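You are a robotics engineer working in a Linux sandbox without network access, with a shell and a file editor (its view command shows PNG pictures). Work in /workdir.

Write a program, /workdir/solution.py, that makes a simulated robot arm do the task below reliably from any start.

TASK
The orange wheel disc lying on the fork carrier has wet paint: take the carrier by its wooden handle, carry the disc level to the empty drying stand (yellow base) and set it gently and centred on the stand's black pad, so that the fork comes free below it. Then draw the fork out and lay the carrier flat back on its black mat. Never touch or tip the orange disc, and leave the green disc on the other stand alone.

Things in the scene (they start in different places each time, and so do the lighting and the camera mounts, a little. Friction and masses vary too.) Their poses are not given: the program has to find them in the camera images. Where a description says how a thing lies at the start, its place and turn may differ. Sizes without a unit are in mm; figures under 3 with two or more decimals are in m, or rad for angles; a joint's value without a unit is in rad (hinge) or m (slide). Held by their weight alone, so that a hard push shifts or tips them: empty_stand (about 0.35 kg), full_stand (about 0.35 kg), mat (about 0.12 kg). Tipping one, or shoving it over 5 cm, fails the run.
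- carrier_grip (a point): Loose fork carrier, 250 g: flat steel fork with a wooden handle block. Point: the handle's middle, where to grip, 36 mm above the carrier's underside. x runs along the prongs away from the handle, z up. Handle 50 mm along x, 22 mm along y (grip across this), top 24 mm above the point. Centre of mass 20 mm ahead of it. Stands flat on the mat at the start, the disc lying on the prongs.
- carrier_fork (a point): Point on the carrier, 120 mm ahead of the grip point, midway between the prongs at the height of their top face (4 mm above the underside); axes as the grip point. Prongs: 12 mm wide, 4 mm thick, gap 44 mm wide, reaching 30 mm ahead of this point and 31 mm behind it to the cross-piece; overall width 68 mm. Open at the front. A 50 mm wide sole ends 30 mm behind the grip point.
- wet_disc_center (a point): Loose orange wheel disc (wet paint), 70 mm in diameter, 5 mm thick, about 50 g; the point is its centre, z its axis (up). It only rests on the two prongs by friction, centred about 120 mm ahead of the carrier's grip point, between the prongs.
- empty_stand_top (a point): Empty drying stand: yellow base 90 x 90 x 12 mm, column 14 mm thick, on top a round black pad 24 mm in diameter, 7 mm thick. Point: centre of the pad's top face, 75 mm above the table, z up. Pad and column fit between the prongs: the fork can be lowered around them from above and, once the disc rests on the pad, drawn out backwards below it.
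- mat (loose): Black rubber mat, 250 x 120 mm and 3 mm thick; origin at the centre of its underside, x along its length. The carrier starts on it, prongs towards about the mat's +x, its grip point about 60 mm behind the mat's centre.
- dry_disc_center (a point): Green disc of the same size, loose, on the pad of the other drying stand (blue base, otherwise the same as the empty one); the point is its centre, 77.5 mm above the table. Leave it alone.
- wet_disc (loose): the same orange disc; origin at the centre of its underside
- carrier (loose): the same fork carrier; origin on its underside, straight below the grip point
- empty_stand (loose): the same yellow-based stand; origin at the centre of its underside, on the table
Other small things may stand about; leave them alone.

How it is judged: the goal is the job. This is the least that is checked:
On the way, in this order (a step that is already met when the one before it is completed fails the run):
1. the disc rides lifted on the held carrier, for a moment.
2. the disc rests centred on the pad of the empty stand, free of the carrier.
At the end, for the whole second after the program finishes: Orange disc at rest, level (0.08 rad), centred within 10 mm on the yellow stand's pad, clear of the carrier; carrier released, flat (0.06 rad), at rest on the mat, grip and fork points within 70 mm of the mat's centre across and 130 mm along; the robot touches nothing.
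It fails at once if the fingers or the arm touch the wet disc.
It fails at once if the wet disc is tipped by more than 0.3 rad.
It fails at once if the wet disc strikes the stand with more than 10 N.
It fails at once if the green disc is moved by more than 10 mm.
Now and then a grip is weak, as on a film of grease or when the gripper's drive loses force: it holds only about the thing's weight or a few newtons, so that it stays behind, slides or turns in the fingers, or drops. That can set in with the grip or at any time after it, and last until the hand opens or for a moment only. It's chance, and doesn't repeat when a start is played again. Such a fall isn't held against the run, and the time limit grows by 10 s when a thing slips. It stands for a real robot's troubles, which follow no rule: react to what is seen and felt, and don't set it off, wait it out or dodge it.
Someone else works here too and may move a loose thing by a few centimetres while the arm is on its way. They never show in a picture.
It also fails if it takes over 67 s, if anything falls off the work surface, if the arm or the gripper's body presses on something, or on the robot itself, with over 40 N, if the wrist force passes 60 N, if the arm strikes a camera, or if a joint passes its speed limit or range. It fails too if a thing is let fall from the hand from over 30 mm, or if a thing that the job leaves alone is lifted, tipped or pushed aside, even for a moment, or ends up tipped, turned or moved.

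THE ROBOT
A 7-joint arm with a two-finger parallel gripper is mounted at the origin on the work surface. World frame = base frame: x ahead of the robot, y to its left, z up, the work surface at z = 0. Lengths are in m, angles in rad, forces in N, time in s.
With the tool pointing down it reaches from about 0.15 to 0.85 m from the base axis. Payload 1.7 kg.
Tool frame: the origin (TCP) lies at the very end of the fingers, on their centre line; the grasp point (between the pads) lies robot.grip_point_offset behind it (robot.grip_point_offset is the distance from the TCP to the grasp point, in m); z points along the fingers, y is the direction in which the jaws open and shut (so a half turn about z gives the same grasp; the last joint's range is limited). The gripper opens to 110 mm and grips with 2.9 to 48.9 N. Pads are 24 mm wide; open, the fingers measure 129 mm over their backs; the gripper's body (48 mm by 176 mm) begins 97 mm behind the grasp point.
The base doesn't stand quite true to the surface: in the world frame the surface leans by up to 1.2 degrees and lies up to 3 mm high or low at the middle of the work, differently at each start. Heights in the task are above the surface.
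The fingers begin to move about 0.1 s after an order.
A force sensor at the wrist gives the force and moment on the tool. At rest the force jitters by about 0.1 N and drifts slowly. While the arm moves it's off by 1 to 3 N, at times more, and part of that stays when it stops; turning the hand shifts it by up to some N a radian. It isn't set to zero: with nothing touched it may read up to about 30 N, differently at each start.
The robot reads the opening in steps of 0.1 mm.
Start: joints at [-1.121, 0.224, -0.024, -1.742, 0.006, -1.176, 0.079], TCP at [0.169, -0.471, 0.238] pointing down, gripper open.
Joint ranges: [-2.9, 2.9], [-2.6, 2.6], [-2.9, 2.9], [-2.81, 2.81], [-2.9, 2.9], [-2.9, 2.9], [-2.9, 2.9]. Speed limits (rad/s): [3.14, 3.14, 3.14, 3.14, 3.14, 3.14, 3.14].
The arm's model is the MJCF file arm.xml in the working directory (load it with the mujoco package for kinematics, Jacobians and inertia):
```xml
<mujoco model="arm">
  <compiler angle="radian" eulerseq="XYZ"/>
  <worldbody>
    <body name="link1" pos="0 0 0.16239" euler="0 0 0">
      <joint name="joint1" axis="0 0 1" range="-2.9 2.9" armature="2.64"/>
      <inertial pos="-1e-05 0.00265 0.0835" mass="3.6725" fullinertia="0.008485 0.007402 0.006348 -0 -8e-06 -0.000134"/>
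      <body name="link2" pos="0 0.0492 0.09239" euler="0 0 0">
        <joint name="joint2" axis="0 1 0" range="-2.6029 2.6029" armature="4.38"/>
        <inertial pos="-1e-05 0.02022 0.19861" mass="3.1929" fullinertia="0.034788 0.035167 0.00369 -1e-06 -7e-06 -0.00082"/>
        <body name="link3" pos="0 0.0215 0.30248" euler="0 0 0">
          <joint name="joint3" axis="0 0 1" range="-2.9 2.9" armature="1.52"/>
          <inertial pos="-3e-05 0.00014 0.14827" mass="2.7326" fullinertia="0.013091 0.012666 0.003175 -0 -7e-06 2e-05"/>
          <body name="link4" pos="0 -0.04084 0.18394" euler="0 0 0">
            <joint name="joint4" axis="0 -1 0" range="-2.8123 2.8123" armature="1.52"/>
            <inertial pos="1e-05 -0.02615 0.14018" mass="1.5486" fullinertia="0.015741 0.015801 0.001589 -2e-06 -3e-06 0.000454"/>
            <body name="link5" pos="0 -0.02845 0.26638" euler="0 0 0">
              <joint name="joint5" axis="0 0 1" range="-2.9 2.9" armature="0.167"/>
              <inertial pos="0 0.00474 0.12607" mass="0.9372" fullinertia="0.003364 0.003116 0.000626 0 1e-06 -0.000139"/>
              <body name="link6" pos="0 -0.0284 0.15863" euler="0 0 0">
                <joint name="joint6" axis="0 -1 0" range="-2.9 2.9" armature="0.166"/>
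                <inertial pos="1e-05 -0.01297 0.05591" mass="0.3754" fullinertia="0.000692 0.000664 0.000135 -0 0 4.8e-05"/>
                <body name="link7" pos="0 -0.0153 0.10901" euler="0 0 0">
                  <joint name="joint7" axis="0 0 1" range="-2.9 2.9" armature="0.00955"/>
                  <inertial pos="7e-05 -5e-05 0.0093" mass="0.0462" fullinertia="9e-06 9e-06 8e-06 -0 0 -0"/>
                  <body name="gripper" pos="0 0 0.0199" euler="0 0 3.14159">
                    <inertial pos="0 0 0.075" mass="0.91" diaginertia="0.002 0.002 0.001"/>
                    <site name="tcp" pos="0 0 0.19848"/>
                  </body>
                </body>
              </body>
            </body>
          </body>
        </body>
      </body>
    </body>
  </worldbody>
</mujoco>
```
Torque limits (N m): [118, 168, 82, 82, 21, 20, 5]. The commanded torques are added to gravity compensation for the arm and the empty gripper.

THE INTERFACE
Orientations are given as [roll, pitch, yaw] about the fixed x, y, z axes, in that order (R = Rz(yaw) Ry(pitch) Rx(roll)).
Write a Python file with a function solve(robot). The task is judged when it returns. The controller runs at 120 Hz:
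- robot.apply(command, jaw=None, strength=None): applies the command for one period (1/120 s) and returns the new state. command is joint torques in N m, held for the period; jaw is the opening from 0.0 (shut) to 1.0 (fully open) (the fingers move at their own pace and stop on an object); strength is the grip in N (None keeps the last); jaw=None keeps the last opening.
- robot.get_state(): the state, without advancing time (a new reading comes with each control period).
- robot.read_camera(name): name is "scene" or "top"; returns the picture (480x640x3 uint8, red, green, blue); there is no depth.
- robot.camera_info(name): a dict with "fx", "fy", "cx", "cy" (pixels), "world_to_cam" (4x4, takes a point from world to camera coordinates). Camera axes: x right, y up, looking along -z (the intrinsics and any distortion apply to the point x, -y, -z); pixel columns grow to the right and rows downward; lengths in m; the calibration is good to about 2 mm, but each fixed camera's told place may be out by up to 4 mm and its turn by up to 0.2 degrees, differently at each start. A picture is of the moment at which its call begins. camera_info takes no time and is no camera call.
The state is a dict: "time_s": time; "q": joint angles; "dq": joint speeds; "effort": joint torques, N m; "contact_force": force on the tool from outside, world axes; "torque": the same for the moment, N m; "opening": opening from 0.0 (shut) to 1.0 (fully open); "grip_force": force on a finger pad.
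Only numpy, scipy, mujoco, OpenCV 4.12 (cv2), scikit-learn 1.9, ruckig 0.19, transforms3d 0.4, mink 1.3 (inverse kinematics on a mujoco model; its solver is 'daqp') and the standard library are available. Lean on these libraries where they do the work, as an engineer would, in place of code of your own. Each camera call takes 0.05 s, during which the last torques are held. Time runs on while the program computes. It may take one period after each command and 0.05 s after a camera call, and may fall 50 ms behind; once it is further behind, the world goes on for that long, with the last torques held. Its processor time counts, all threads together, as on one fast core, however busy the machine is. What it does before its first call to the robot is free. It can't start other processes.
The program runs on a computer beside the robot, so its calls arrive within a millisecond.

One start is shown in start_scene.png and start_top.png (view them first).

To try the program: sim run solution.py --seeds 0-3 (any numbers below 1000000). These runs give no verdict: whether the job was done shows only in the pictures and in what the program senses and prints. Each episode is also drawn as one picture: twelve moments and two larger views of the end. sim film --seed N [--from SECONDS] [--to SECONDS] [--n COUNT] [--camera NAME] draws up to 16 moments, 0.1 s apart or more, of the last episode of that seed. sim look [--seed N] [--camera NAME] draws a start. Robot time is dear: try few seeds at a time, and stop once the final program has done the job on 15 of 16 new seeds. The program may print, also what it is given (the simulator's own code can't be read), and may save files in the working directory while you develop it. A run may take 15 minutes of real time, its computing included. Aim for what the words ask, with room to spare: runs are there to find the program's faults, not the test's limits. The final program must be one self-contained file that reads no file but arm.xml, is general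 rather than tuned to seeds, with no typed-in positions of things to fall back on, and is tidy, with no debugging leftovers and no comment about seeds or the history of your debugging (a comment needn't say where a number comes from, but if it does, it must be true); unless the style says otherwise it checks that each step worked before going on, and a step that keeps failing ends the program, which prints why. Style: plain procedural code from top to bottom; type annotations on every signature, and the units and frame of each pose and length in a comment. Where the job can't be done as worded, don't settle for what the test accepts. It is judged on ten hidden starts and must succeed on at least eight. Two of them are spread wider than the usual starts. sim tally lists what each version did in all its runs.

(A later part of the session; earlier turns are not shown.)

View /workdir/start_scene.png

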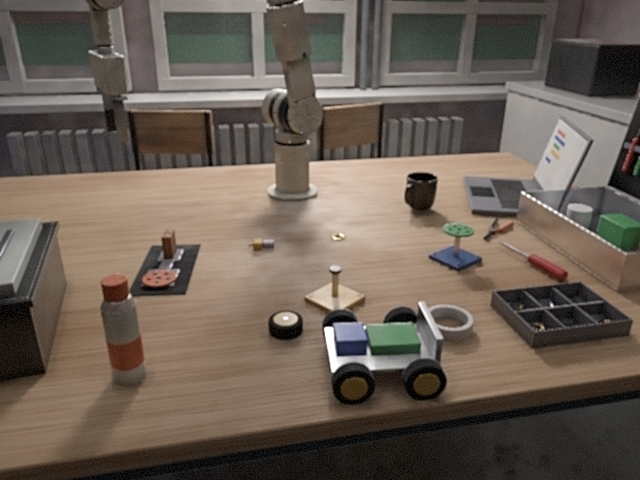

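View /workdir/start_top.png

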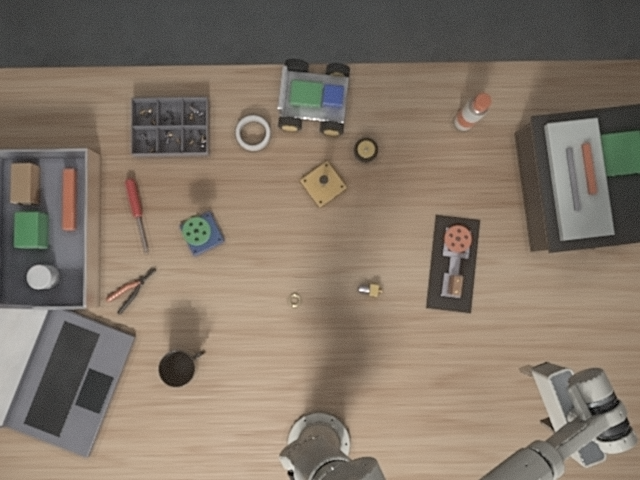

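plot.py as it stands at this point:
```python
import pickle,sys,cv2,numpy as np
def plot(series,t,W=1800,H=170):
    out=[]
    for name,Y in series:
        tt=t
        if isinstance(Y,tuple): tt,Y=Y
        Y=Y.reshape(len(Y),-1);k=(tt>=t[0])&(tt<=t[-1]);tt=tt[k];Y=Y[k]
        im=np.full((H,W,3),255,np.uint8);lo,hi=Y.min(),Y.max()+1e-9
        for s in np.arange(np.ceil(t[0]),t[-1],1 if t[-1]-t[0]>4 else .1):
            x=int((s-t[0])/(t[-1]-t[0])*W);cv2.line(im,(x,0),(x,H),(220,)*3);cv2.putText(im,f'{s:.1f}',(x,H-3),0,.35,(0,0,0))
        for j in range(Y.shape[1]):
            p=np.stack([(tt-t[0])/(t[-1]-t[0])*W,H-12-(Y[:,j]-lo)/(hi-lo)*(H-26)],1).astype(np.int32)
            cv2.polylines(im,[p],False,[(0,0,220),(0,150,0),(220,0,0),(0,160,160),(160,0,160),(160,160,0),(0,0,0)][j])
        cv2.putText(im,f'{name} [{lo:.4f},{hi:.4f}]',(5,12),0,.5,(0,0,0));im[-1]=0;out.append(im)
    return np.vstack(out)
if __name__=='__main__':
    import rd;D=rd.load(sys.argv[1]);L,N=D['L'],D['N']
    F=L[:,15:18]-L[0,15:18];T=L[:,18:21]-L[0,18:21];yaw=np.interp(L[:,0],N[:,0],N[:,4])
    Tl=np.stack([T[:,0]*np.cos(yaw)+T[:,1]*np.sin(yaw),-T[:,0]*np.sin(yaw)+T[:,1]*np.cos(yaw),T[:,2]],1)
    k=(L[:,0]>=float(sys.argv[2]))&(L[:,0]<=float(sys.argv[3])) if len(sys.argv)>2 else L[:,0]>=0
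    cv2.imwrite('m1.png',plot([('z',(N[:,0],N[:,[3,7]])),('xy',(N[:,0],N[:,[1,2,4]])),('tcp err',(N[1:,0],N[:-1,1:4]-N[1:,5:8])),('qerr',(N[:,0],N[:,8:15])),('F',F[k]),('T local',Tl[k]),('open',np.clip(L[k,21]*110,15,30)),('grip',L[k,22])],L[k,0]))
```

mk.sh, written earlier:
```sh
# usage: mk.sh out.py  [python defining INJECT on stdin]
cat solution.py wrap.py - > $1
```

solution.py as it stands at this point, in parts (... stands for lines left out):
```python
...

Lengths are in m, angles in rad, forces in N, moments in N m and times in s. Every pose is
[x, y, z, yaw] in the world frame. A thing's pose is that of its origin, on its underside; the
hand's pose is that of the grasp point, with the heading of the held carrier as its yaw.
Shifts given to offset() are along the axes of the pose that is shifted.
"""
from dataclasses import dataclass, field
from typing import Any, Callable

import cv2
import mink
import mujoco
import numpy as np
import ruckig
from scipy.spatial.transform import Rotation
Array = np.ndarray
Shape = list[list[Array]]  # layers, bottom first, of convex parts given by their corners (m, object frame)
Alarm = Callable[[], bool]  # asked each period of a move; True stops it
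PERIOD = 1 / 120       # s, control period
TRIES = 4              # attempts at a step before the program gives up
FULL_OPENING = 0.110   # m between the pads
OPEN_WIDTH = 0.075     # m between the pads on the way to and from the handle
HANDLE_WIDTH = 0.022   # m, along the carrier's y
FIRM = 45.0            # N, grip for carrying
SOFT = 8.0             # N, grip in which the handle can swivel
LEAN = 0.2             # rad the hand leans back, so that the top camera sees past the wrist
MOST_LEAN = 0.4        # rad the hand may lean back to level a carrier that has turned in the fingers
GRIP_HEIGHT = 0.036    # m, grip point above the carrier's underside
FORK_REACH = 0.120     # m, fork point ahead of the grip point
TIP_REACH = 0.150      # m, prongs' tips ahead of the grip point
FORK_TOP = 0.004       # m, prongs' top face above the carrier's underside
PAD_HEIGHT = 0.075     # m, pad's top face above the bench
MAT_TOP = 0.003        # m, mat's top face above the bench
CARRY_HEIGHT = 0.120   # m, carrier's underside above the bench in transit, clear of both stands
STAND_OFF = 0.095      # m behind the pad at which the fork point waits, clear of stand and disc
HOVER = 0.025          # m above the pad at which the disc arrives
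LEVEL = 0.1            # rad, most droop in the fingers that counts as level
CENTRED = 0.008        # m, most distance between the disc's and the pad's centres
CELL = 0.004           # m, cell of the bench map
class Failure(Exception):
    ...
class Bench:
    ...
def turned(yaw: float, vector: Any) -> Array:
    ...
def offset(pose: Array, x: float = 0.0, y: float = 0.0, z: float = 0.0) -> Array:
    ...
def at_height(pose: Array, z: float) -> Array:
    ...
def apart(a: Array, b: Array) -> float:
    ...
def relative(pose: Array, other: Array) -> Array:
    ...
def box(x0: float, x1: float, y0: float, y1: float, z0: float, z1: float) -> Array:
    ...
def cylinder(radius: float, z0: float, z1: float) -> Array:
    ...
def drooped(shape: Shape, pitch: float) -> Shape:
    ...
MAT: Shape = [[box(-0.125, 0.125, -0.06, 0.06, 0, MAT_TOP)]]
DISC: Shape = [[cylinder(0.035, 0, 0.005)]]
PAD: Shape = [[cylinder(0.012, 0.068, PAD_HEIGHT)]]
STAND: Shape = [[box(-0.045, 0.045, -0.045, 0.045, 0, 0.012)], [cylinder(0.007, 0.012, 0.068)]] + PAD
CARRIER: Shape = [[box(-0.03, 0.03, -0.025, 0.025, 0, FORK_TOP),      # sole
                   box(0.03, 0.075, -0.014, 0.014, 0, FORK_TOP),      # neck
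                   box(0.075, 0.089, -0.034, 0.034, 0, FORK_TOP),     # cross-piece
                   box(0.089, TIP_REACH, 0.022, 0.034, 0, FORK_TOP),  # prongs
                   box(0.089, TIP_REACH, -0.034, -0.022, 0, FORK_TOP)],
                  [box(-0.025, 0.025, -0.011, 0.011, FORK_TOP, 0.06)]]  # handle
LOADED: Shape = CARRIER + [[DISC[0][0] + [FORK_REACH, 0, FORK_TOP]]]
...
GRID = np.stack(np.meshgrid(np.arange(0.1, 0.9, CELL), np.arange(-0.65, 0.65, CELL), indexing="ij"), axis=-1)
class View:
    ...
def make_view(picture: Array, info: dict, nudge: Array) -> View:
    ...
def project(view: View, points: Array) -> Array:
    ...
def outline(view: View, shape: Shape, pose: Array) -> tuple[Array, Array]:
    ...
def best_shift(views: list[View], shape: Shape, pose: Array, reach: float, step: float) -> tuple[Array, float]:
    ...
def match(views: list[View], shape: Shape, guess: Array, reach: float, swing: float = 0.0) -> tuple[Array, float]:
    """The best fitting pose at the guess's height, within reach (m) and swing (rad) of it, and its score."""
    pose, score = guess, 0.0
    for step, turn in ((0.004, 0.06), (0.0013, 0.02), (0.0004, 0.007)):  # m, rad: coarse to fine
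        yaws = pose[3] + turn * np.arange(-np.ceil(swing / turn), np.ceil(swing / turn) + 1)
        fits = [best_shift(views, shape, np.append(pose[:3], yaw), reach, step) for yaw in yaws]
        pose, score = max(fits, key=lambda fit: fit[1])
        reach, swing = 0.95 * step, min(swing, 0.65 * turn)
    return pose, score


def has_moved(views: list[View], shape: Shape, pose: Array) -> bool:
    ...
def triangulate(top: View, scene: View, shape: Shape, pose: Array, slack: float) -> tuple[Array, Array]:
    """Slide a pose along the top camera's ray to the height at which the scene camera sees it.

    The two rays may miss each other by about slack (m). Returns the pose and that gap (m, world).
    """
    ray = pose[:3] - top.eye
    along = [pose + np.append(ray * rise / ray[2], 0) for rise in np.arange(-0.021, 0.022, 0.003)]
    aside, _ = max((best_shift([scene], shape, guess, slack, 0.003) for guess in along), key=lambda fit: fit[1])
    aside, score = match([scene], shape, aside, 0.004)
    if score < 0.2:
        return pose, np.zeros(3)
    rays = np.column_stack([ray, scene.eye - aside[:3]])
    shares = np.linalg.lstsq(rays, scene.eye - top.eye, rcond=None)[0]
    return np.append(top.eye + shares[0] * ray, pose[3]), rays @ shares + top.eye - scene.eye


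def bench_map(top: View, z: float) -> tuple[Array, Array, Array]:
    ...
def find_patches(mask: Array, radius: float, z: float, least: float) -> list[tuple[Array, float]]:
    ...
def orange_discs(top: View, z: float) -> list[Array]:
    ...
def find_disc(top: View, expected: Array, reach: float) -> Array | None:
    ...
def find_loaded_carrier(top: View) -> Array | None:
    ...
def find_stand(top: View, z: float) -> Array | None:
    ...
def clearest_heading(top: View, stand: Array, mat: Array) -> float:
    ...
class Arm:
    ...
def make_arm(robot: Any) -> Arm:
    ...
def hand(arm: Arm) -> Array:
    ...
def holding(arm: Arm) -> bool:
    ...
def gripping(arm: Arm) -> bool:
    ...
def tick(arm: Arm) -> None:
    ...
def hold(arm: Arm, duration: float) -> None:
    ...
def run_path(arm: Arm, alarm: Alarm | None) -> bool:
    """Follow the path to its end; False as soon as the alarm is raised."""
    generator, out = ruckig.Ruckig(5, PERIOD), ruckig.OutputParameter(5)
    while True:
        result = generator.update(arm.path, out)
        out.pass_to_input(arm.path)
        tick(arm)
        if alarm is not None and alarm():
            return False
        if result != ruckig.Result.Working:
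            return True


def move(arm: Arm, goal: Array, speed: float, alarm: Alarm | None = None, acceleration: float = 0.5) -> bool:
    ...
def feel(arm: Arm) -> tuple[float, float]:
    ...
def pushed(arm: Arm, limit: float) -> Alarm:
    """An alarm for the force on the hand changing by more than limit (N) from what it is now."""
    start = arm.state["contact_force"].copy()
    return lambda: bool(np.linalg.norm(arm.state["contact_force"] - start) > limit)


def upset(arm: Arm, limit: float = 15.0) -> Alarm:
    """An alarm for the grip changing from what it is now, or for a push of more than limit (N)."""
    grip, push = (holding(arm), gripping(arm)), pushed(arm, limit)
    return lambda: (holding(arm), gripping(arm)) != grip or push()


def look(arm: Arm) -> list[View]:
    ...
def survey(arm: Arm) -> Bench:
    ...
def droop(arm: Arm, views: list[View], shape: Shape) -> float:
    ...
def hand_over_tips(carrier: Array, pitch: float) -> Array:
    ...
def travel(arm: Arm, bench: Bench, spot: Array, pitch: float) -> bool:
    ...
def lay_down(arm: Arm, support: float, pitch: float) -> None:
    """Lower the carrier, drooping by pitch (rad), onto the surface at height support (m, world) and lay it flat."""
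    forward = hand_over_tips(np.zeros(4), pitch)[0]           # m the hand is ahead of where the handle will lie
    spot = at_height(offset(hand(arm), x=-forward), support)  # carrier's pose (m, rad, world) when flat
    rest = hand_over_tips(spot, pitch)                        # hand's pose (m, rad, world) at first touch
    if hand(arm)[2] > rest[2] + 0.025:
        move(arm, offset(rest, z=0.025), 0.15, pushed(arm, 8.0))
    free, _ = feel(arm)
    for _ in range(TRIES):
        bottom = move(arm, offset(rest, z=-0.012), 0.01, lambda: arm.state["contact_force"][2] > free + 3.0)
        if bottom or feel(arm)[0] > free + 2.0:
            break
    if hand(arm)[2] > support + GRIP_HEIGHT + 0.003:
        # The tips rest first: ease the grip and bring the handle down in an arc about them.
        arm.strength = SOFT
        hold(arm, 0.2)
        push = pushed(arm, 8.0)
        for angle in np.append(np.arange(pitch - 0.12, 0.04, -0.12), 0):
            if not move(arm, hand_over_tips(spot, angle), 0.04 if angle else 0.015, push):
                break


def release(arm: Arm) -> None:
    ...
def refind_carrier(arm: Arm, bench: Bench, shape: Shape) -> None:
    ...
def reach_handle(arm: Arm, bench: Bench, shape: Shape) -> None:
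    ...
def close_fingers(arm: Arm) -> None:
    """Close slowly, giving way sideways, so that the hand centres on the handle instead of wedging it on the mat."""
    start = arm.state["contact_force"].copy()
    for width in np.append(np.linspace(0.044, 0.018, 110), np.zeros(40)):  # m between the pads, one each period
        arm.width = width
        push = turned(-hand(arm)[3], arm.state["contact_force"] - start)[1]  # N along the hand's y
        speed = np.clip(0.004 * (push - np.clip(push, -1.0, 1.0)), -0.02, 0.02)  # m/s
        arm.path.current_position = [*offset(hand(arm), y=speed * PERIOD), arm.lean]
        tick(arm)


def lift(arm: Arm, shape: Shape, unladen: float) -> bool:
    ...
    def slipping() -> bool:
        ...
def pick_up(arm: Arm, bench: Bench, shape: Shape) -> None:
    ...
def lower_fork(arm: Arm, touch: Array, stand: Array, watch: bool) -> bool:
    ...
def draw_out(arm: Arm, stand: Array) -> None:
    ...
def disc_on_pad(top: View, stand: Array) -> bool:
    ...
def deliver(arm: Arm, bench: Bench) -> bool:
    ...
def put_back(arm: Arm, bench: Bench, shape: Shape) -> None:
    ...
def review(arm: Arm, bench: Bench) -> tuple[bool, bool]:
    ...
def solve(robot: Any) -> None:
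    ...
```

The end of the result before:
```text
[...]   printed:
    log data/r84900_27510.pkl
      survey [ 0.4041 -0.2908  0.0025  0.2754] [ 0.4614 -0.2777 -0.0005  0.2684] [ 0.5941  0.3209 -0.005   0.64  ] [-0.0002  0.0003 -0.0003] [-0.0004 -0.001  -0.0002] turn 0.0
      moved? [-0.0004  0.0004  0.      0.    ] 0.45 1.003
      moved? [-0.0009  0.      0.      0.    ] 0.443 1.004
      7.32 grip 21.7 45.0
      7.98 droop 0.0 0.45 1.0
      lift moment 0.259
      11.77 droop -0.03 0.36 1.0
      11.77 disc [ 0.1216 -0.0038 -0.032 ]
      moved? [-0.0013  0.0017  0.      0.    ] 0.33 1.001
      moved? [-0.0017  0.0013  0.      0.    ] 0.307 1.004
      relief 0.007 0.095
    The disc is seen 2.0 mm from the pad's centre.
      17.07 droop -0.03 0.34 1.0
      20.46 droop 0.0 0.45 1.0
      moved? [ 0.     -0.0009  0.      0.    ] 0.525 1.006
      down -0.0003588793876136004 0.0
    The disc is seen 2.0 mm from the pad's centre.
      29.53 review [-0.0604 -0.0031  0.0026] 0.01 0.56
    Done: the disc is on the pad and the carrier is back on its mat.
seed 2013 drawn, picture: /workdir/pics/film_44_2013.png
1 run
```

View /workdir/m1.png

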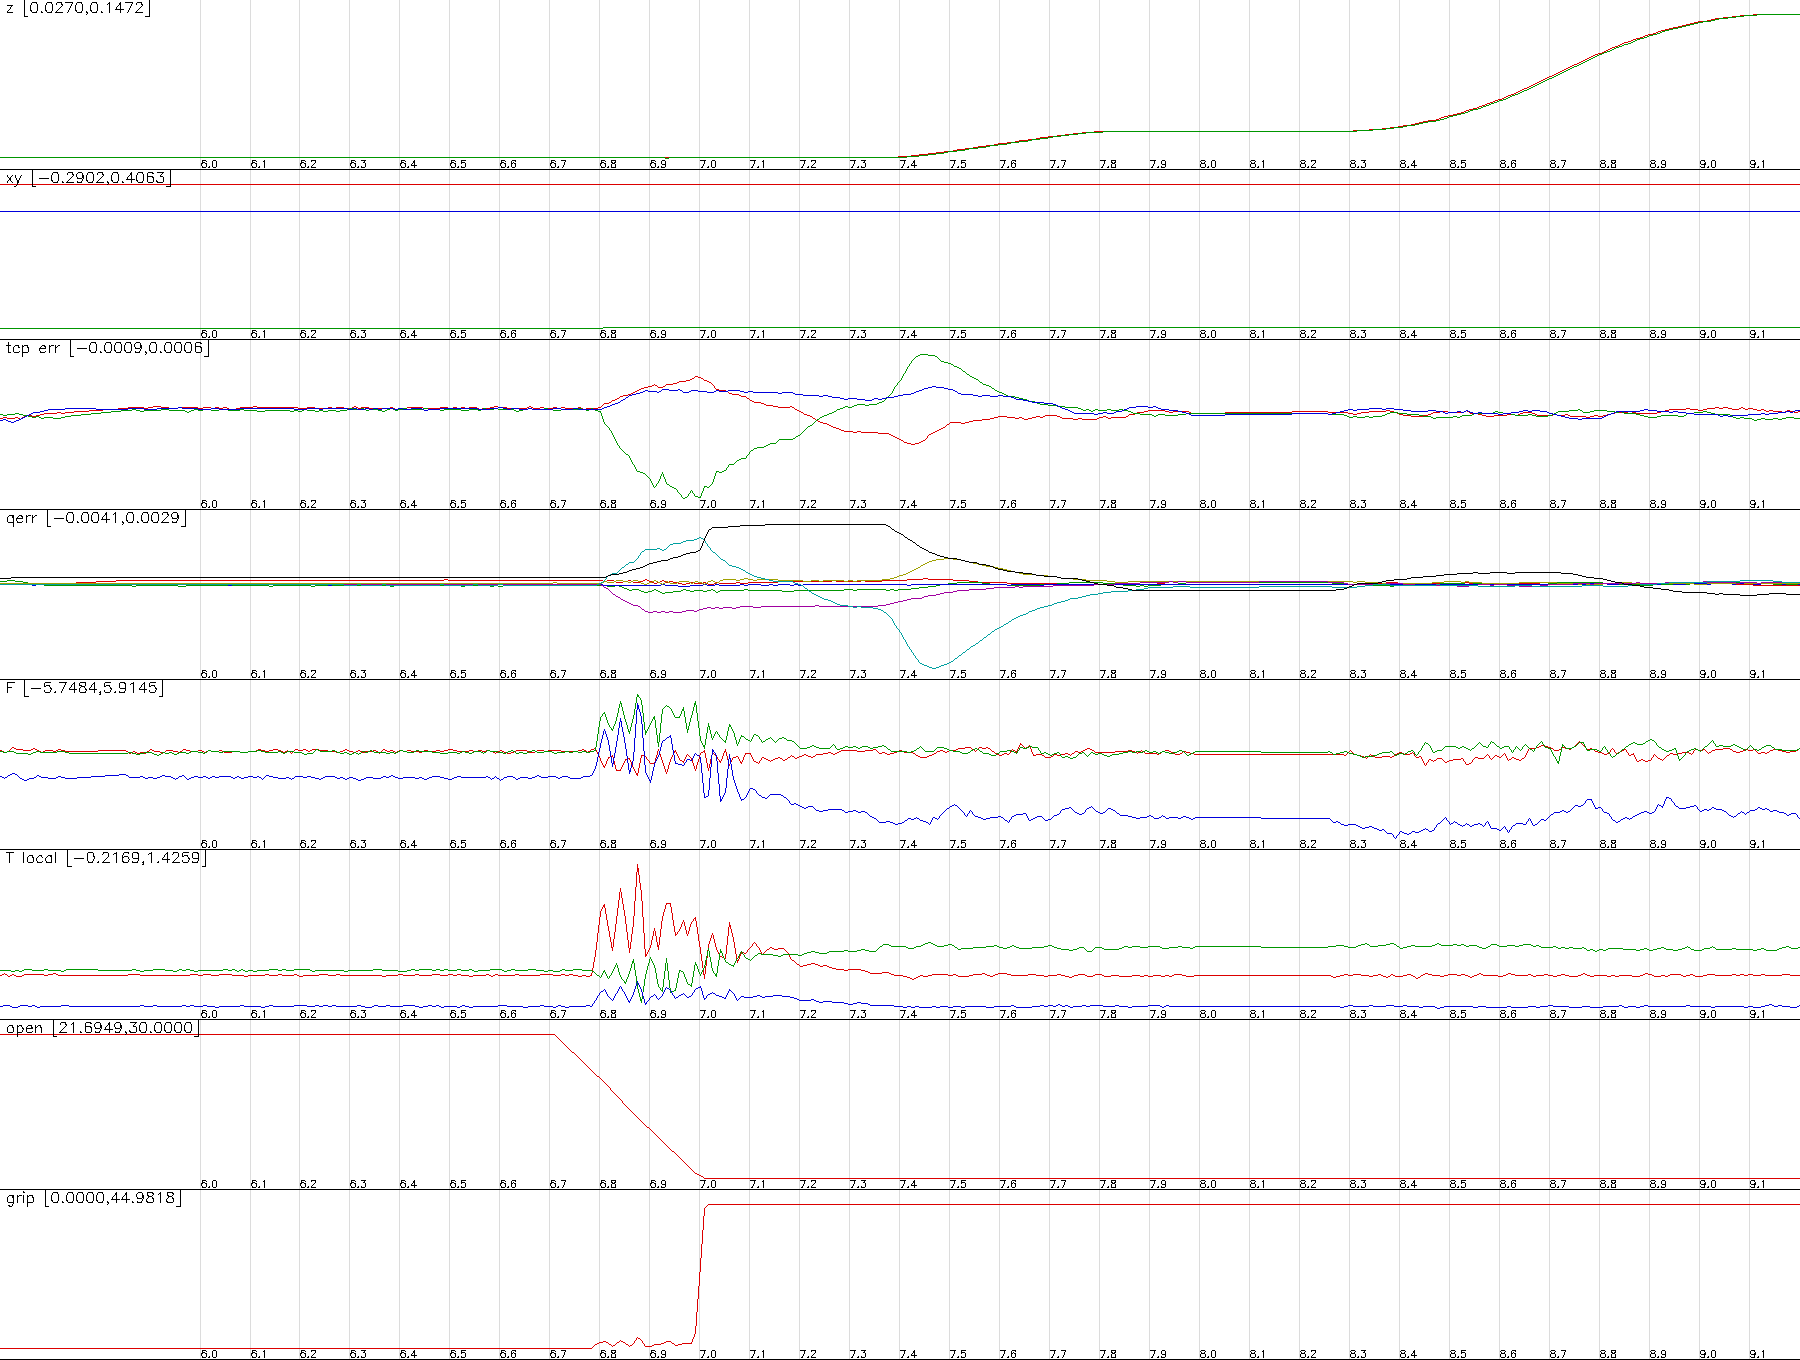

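```bash
cd /workdir; python - <<'E'
s=open('master.py').read()
a='''        speed = np.clip(0.004 * (push - np.clip(push, -1.0, 1.0)), -0.02, 0.02)  # m/s
'''
assert a in s
s=s.replace(a,'''        speed += 0.15 * (np.clip(0.004 * (push - np.clip(push, -1.0, 1.0)), -0.02, 0.02) - speed)
''')
a='''    start = arm.state["contact_force"].copy()
    for width'''
assert a in s
s=s.replace(a,'''    start = arm.state["contact_force"].copy()
    speed = 0.0  # m/s along the hand's y, smoothed
    for width''')
open('master.py','w').write(s)
E
grep -v '#DBG' master.py > solution.py; echo | sh mk.sh dev.py; sim run dev.py --seeds 2013 | grep 'seed\|peaks\|Done\|Stop\|seen\|grip'; python plot.py 84900 5.6 9.2
```

View /workdir/m1.png

```text
seed 2013: ran (31.15 s, 1.38 s of it while the program computed)
  peaks (forces smoothed over 0.04 s; joint_speed as a share of its limit): {'wrist_N': 6.41, 'joint_speed': 0.34}; upsets: ['empty_stand was moved 24 mm at 11.1 s']
      7.25 grip 21.7 45.0
    The disc is seen 2.2 mm from the pad's centre.
    The disc is seen 2.2 mm from the pad's centre.
    Done: the disc is on the pad and the carrier is back on its mat.
seed 2013 drawn, picture: /workdir/pics/film_45_2013.png
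```

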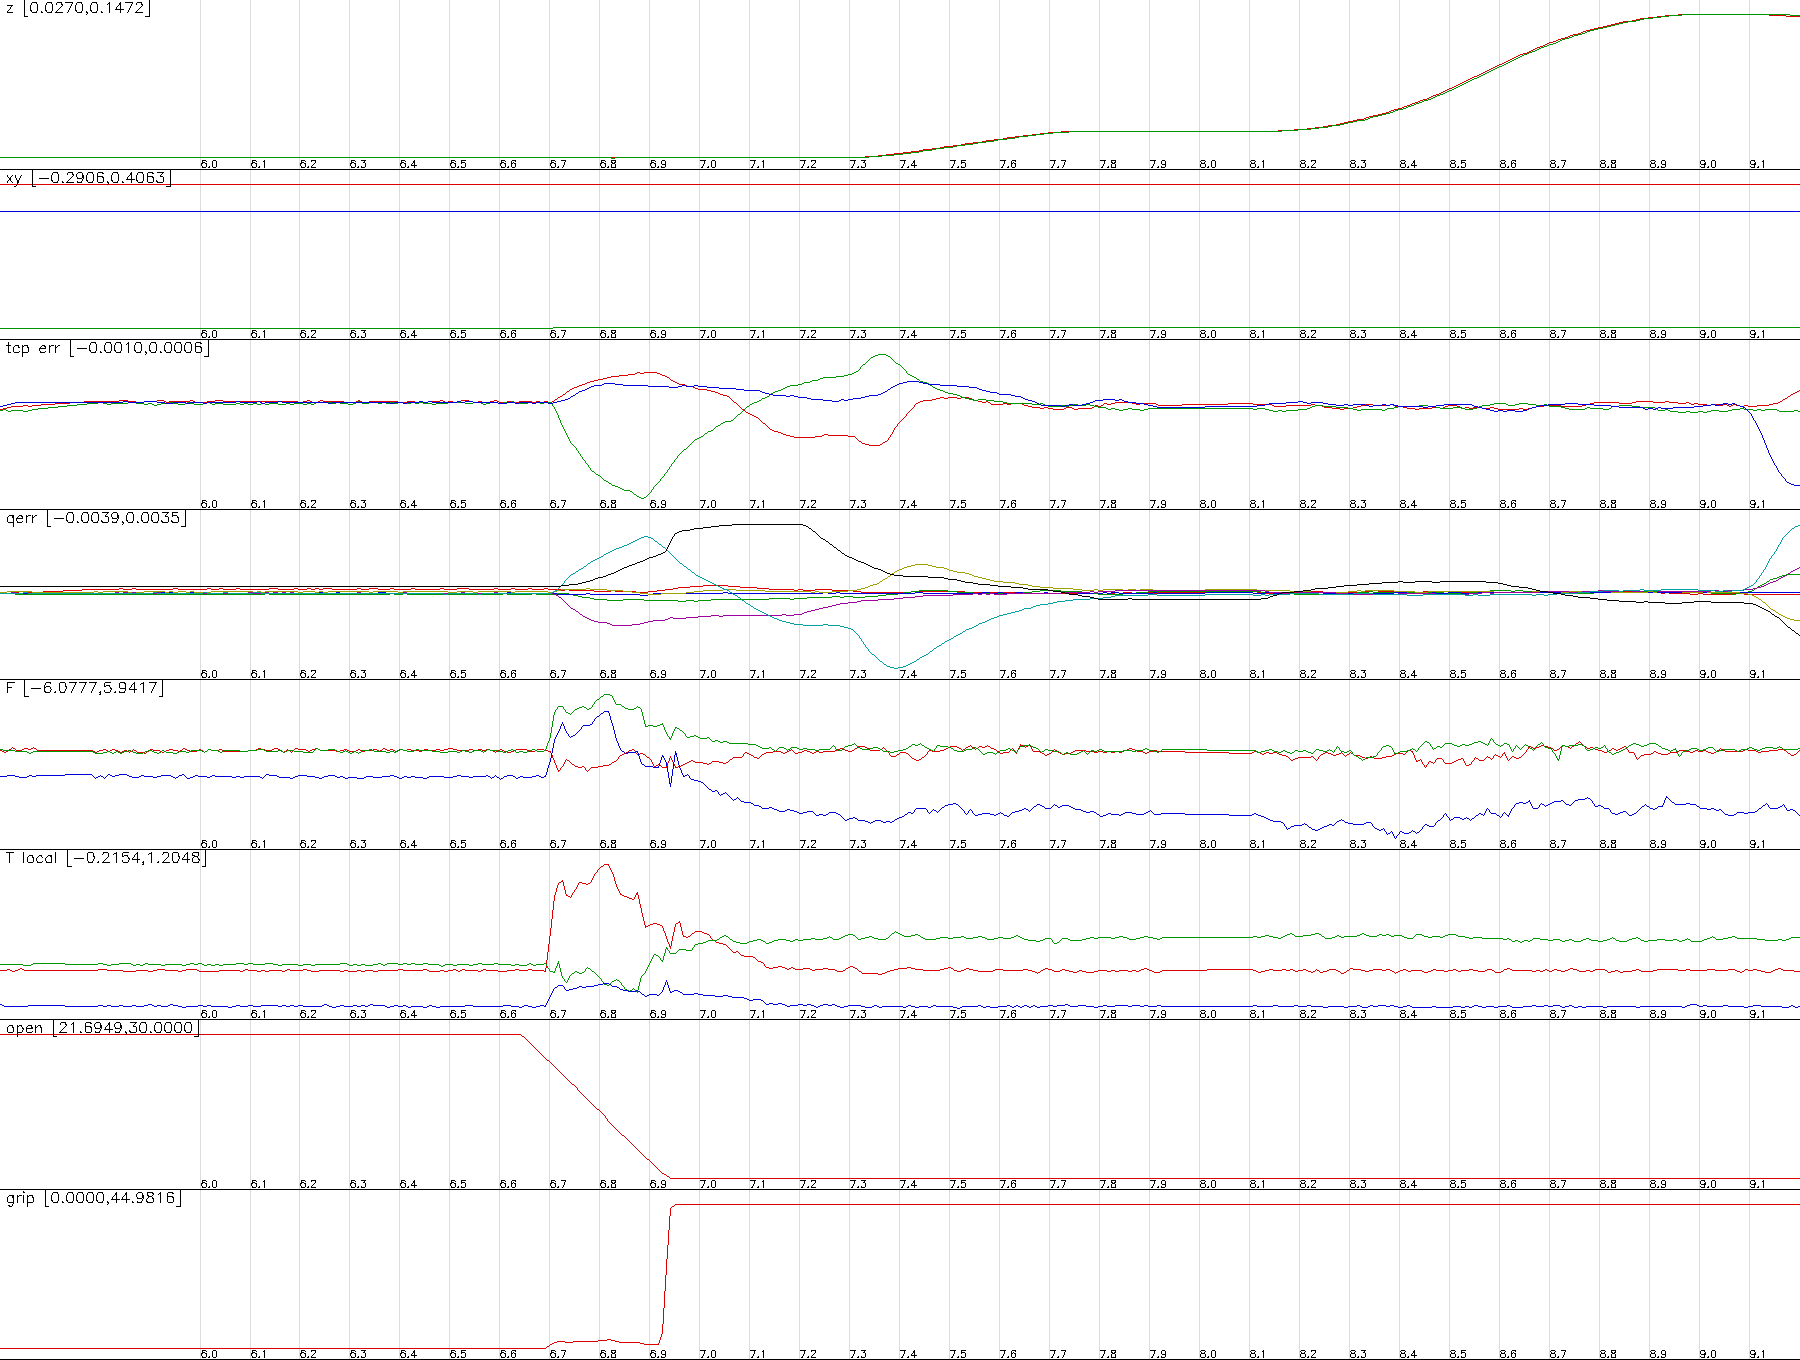

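```bash
cd /workdir; python - <<'E'
s=open('master.py').read()
def rep(a,b):
    global s
    assert s.count(a)==1,a
    s=s.replace(a,b)
s=s.replace("key=lambda fit: fit[1]","key=itemgetter(1)")
rep("from typing import","from operator import itemgetter\nfrom typing import")
rep('''    return lambda: bool(np.linalg.norm(arm.state["contact_force"] - start) > limit)
''','''
    def alarm() -> bool:
        return bool(np.linalg.norm(arm.state["contact_force"] - start) > limit)

    return alarm
''')
rep('''    return lambda: (holding(arm), gripping(arm)) != grip or push()
''','''
    def alarm() -> bool:
        return (holding(arm), gripping(arm)) != grip or push()

    return alarm
''')
rep('''    free, _ = feel(arm)
    for _ in range(TRIES):
        bottom = move(arm, offset(rest, z=-0.012), 0.01, lambda: arm.state["contact_force"][2] > free + 3.0)
''','''    free, _ = feel(arm)

    def touching() -> bool:
        return arm.state["contact_force"][2] > free + 3.0

    for _ in range(TRIES):
        bottom = move(arm, offset(rest, z=-0.012), 0.01, touching)
''')
rep('''    generator, out = ruckig''','''    generator, out = ruckig''')
open('master.py','w').write(s)
E
grep -v '#DBG' master.py > solution.py; grep -n 'lambda\|DBG\|seed\|note(' solution.py; awk 'length>120{print FNR": "length}' solution.py; md5sum solution.py; sim run solution.py --seeds 3000-3005 | grep -v drawn
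```

```text
305:    joint_speed: Array = field(default_factory=lambda: np.zeros(7))  # rad/s, commanded
306:    integral: Array = field(default_factory=lambda: np.zeros(7))     # N m, against friction and load
307:    steady: Array = field(default_factory=lambda: np.zeros(7))       # N m, smoothed command
308:    nudge: Array = field(default_factory=lambda: np.zeros(3))        # m, world, scene camera's correction
309:    held_at: Array = field(default_factory=lambda: np.zeros(4))      # hand pose when it last held the handle
9e55ca9f0be082ad0e35d3a1cec6b0e3  solution.py
seed 3000: ran (45.43 s, 1.98 s of it while the program computed)
  peaks (forces smoothed over 0.04 s; joint_speed as a share of its limit): {'wrist_N': 11.76, 'joint_speed': 0.38}; upsets: ['empty_stand was moved 17 mm at 23.5 s']
  printed:
    The grip does not hold: gripping again.
    The grip does not hold: gripping again.
    The stand is not where it was.
    The disc is not set down: aiming again.
    The disc is seen 0.4 mm from the pad's centre.
    The disc is seen 0.8 mm from the pad's centre.
    Done: the disc is on the pad and the carrier is back on its mat.
seed 3001: ran (28.98 s, 1.41 s of it while the program computed)
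  peaks (forces smoothed over 0.04 s; joint_speed as a share of its limit): {'wrist_N': 6.26, 'joint_speed': 0.31}
  printed:
    The disc is seen 0.1 mm from the pad's centre.
    The disc is seen 0.1 mm from the pad's centre.
    Done: the disc is on the pad and the carrier is back on its mat.
seed 3002: ran (28.55 s, 1.42 s of it while the program computed)
  peaks (forces smoothed over 0.04 s; joint_speed as a share of its limit): {'wrist_N': 11.9, 'joint_speed': 0.33}
  printed:
    The disc is seen 1.6 mm from the pad's centre.
    The disc is seen 2.4 mm from the pad's centre.
    Done: the disc is on the pad and the carrier is back on its mat.
seed 3003: ran (29.17 s, 1.4 s of it while the program computed)
  peaks (forces smoothed over 0.04 s; joint_speed as a share of its limit): {'wrist_N': 8.07, 'joint_speed': 0.36}
  printed:
    The disc is seen 0.9 mm from the pad's centre.
    The disc is seen 0.9 mm from the pad's centre.
    Done: the disc is on the pad and the carrier is back on its mat.
seed 3004: ran (34.66 s, 1.47 s of it while the program computed)
  peaks (forces smoothed over 0.04 s; joint_speed as a share of its limit): {'wrist_N': 7.25, 'joint_speed': 0.35}
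  printed:
    The grip does not hold: gripping again.
    The disc is seen 1.4 mm from the pad's centre.
    The disc is seen 0.8 mm from the pad's centre.
    Done: the disc is on the pad and the carrier is back on its mat.
seed 3005: ran (35.12 s, 2.09 s of it while the program computed)
  peaks (forces smoothed over 0.04 s; joint_speed as a share of its limit): {'wrist_N': 4.6, 'joint_speed': 0.41}; upsets: ['empty_stand was moved 35 mm at 12.1 s']
  printed:
    The stand is not where it was.
    The disc is not set down: aiming again.
    The disc is seen 0.4 mm from the pad's centre.
    The disc is seen 0.4 mm from the pad's centre.
    Done: the disc is on the pad and the carrier is back on its mat.
6 run
```

```bash
cd /workdir; sim run solution.py --seeds 3006-3010 | grep -v drawn; sim film --seed 3000 --from 6 --to 21 --n 16
```

```text
seed 3006: ran (32.27 s, 1.64 s of it while the program computed)
  peaks (forces smoothed over 0.04 s; joint_speed as a share of its limit): {'wrist_N': 10.14, 'joint_speed': 0.36}; upsets: ['empty_stand was moved 27 mm at 11.3 s']
  printed:
    The stand is not where it was.
    The disc is not set down: aiming again.
    The disc is seen 1.0 mm from the pad's centre.
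    The disc is seen 1.5 mm from the pad's centre.
    Done: the disc is on the pad and the carrier is back on its mat.
seed 3007: ran (33.83 s, 1.97 s of it while the program computed)
  peaks (forces smoothed over 0.04 s; joint_speed as a share of its limit): {'wrist_N': 6.35, 'joint_speed': 0.37}; upsets: ['empty_stand was moved 22 mm at 12.0 s']
  printed:
    The stand is not where it was.
    The disc is not set down: aiming again.
    The disc is seen 1.0 mm from the pad's centre.
    The disc is seen 0.6 mm from the pad's centre.
    Done: the disc is on the pad and the carrier is back on its mat.
seed 3008: ran (33.11 s, 1.68 s of it while the program computed)
  peaks (forces smoothed over 0.04 s; joint_speed as a share of its limit): {'wrist_N': 9.79, 'joint_speed': 0.33}; upsets: ['empty_stand was moved 26 mm at 11.4 s']
  printed:
    The stand is not where it was.
    The disc is not set down: aiming again.
    The disc is seen 0.5 mm from the pad's centre.
    The disc is seen 1.0 mm from the pad's centre.
    Done: the disc is on the pad and the carrier is back on its mat.
seed 3009: ran (27.94 s, 1.52 s of it while the program computed)
  peaks (forces smoothed over 0.04 s; joint_speed as a share of its limit): {'wrist_N': 4.9, 'joint_speed': 0.3}; upsets: ['empty_stand was moved 21 mm at 2.3 s']
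  printed:
    The disc is seen 0.4 mm from the pad's centre.
    The disc is seen 0.4 mm from the pad's centre.
    Done: the disc is on the pad and the carrier is back on its mat.
seed 3010: ran (30.55 s, 1.62 s of it while the program computed)
  peaks (forces smoothed over 0.04 s; joint_speed as a share of its limit): {'wrist_N': 6.99, 'joint_speed': 0.3}; upsets: ['empty_stand was moved 18 mm at 10.2 s']
  printed:
    The carrier has turned in the fingers: levelling it.
    The disc is seen 1.2 mm from the pad's centre.
    The disc is seen 1.3 mm from the pad's centre.
    Done: the disc is on the pad and the carrier is back on its mat.
5 run
picture: /workdir/pics/part_2_3000.png
```

```bash
cd /workdir; sim run solution.py --seeds 3011-3015 | grep -v drawn; sim tally; md5sum solution.py; python - <<'E'
import cv2,glob,numpy as np
r=[]
for s in range(3000,3016):
    im=cv2.imread(sorted(glob.glob(f'pics/film_*_{s}.png'))[-1])
    c=np.hstack([im[800:990,140:460],im[850:1040,690:1110][:,:400]]);cv2.putText(c,str(s),(3,14),0,.5,(0,255,255));r.append(c)
r+=[r[0]*0]*2
cv2.imwrite('m1.png',np.vstack([np.hstack(r[i:i+3]) for i in range(0,18,3)]))
E
```

View /workdir/m1.png

View /workdir/pics/part_2_3000.png

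```text
seed 3011: ran (29.28 s, 1.34 s of it while the program computed)
  peaks (forces smoothed over 0.04 s; joint_speed as a share of its limit): {'wrist_N': 5.33, 'joint_speed': 0.31}; upsets: ['empty_stand was moved 27 mm at 3.3 s']
  printed:
    The disc is seen 0.6 mm from the pad's centre.
    The disc is seen 0.5 mm from the pad's centre.
    Done: the disc is on the pad and the carrier is back on its mat.
seed 3012: ran (30.21 s, 1.76 s of it while the program computed)
  peaks (forces smoothed over 0.04 s; joint_speed as a share of its limit): {'wrist_N': 7.45, 'joint_speed': 0.26}
  printed:
    The disc is seen 1.4 mm from the pad's centre.
    The disc is seen 0.9 mm from the pad's centre.
    Done: the disc is on the pad and the carrier is back on its mat.
seed 3013: ran (30.32 s, 1.37 s of it while the program computed)
  peaks (forces smoothed over 0.04 s; joint_speed as a share of its limit): {'wrist_N': 5.81, 'joint_speed': 0.42}
  printed:
    The disc is seen 1.8 mm from the pad's centre.
    The disc is seen 0.4 mm from the pad's centre.
    Done: the disc is on the pad and the carrier is back on its mat.
seed 3014: ran (29.83 s, 1.45 s of it while the program computed)
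  peaks (forces smoothed over 0.04 s; joint_speed as a share of its limit): {'wrist_N': 6.57, 'joint_speed': 0.27}; upsets: ['empty_stand was moved 22 mm at 10.4 s']
  printed:
    The disc is seen 0.6 mm from the pad's centre.
    The disc is seen 1.0 mm from the pad's centre.
    Done: the disc is on the pad and the carrier is back on its mat.
seed 3015: ran (29.76 s, 1.16 s of it while the program computed)
  peaks (forces smoothed over 0.04 s; joint_speed as a share of its limit): {'wrist_N': 5.99, 'joint_speed': 0.3}; upsets: ['empty_stand was moved 17 mm at 10.0 s']
  printed:
    The disc is seen 0.6 mm from the pad's centre.
    The disc is seen 1.3 mm from the pad's centre.
    Done: the disc is on the pad and the carrier is back on its mat.
5 run
versions 1-4: 15 runs
version 5, a.py: 1 runs, on seeds 12; peak wrist force 6 N, highest fall 0 mm, largest shift of a thing to be left alone 0 mm
version 6, b.py: 1 runs, on seeds 13; peak wrist force 4 N, highest fall 30 mm, largest shift of a thing to be left alone 0 mm
version 7, c.py: 1 runs, on seeds 14; peak wrist force 10 N, highest fall 29 mm, largest shift of a thing to be left alone 0 mm
version 8, b.py: 1 runs, on seeds 13; peak wrist force 8 N, highest fall 5 mm, largest shift of a thing to be left alone 0 mm
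version 9, c.py: 1 runs, on seeds 15; peak wrist force 7 N, highest fall 100 mm, largest shift of a thing to be left alone 0 mm
version 10, solution.py: 4 runs, on seeds 1000-1003; peak wrist force 8 N, highest fall 0 mm, largest shift of a thing to be left alone 0 mm
version 11, dev.py: 2 runs, on seeds 1000,1002; peak wrist force 7 N, highest fall 0 mm, largest shift of a thing to be left alone 0 mm
version 12, solution.py: 16 runs, on seeds 2000-2015; peak wrist force 16 N, highest fall 0 mm, largest shift of a thing to be left alone 0 mm
version 13, dev.py: 1 runs, on seeds 2013; peak wrist force 18 N, highest fall 0 mm, largest shift of a thing to be left alone 0 mm
version 14, dev.py: 1 runs, on seeds 2013; peak wrist force 6 N, highest fall 0 mm, largest shift of a thing to be left alone 0 mm
version 15, dev.py: 1 runs, on seeds 2013; peak wrist force 6 N, highest fall 0 mm, largest shift of a thing to be left alone 0 mm
version 16, solution.py as it stands: 16 runs, on seeds 3000-3015; peak wrist force 12 N, highest fall 5 mm, largest shift of a thing to be left alone 0 mm
9e55ca9f0be082ad0e35d3a1cec6b0e3  solution.py
```

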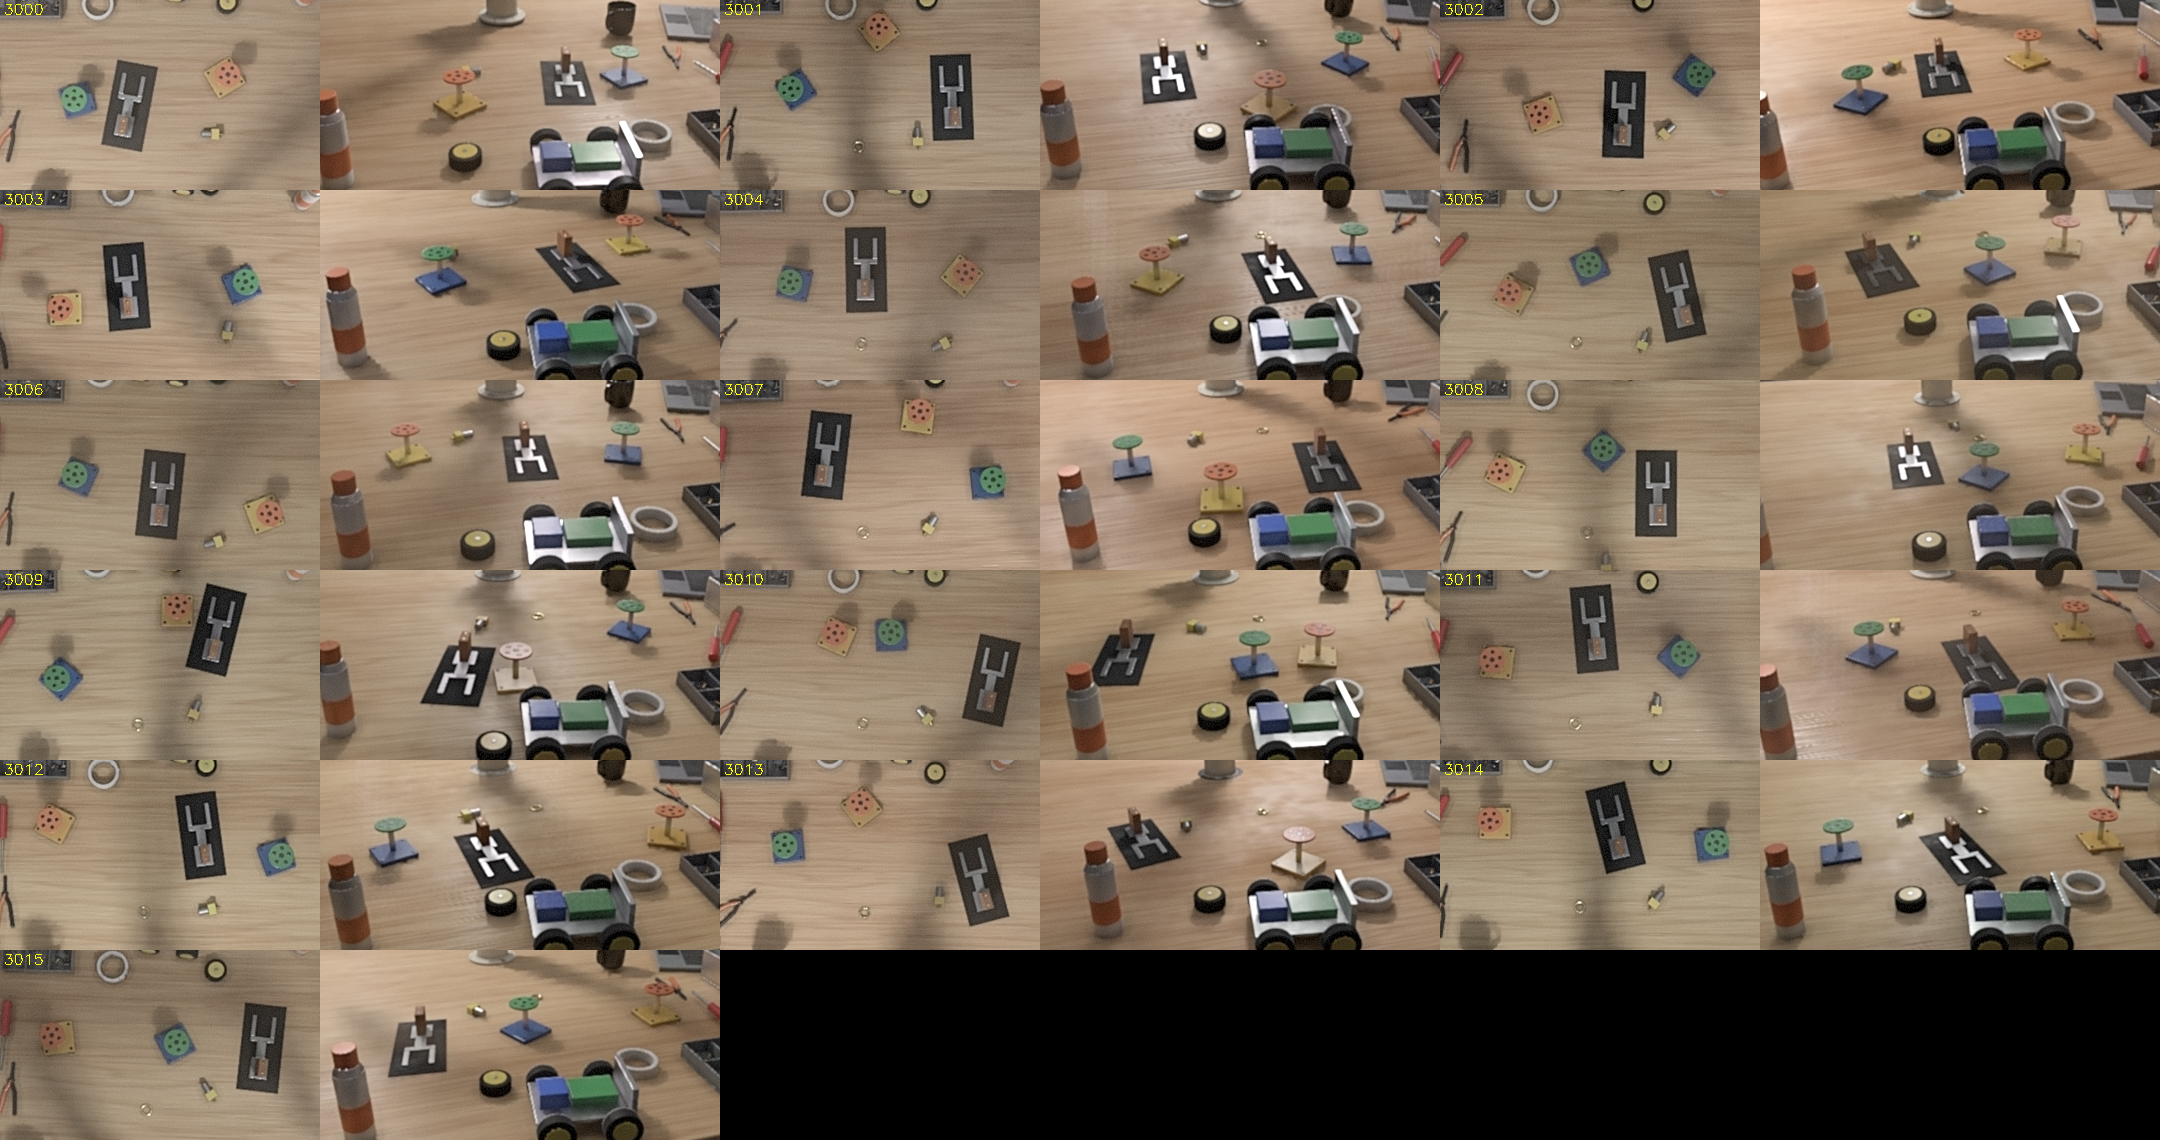

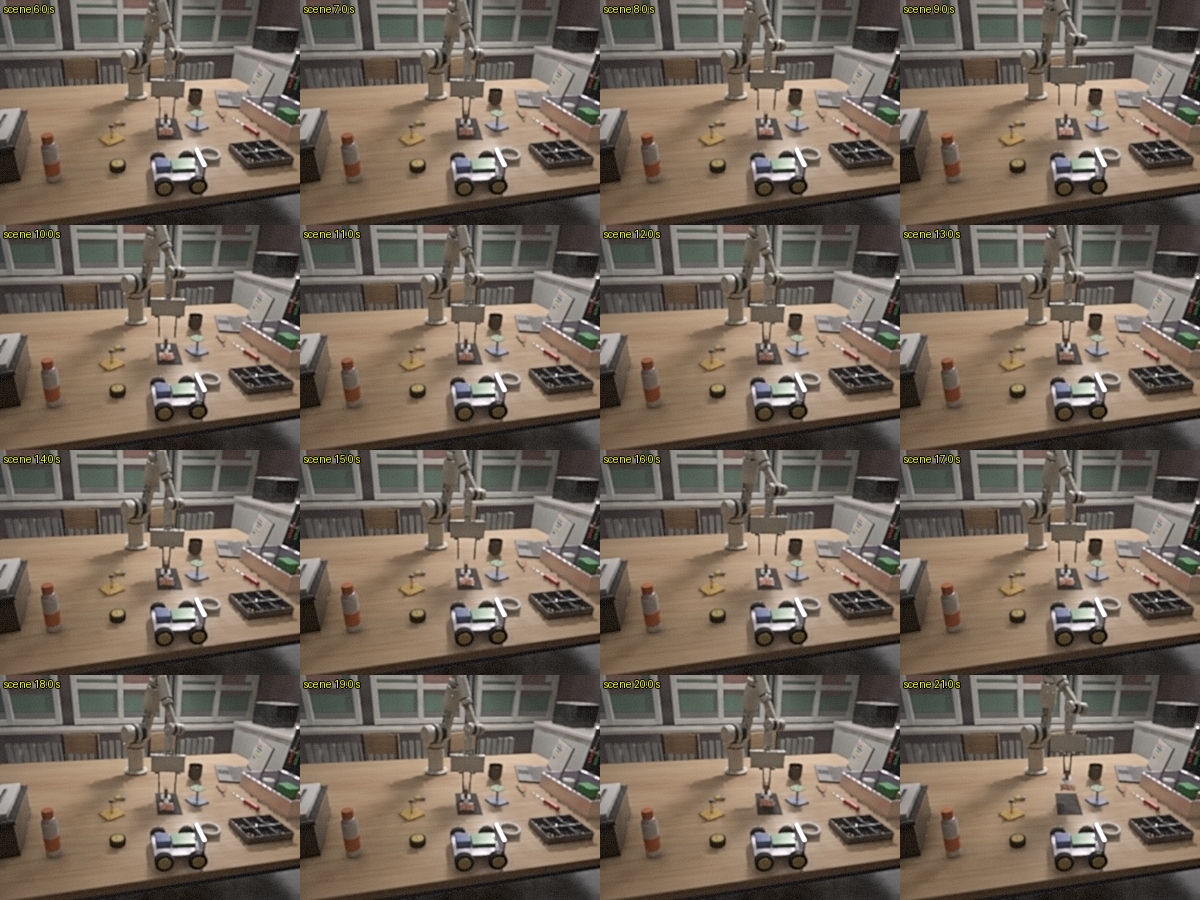

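```bash
cd /workdir; rm -rf data looks __pycache__ a.py b.py c.py ctl.py dev.py fake.py inj_base.py master.py mk.sh plot.py probe.py rd.py show.py t?.py vis.py wrap.py m1.png m2.png; ls; md5sum solution.py
```

```text
arm.xml
pics
solution.py
start_scene.png
start_top.png
9e55ca9f0be082ad0e35d3a1cec6b0e3  solution.py
```

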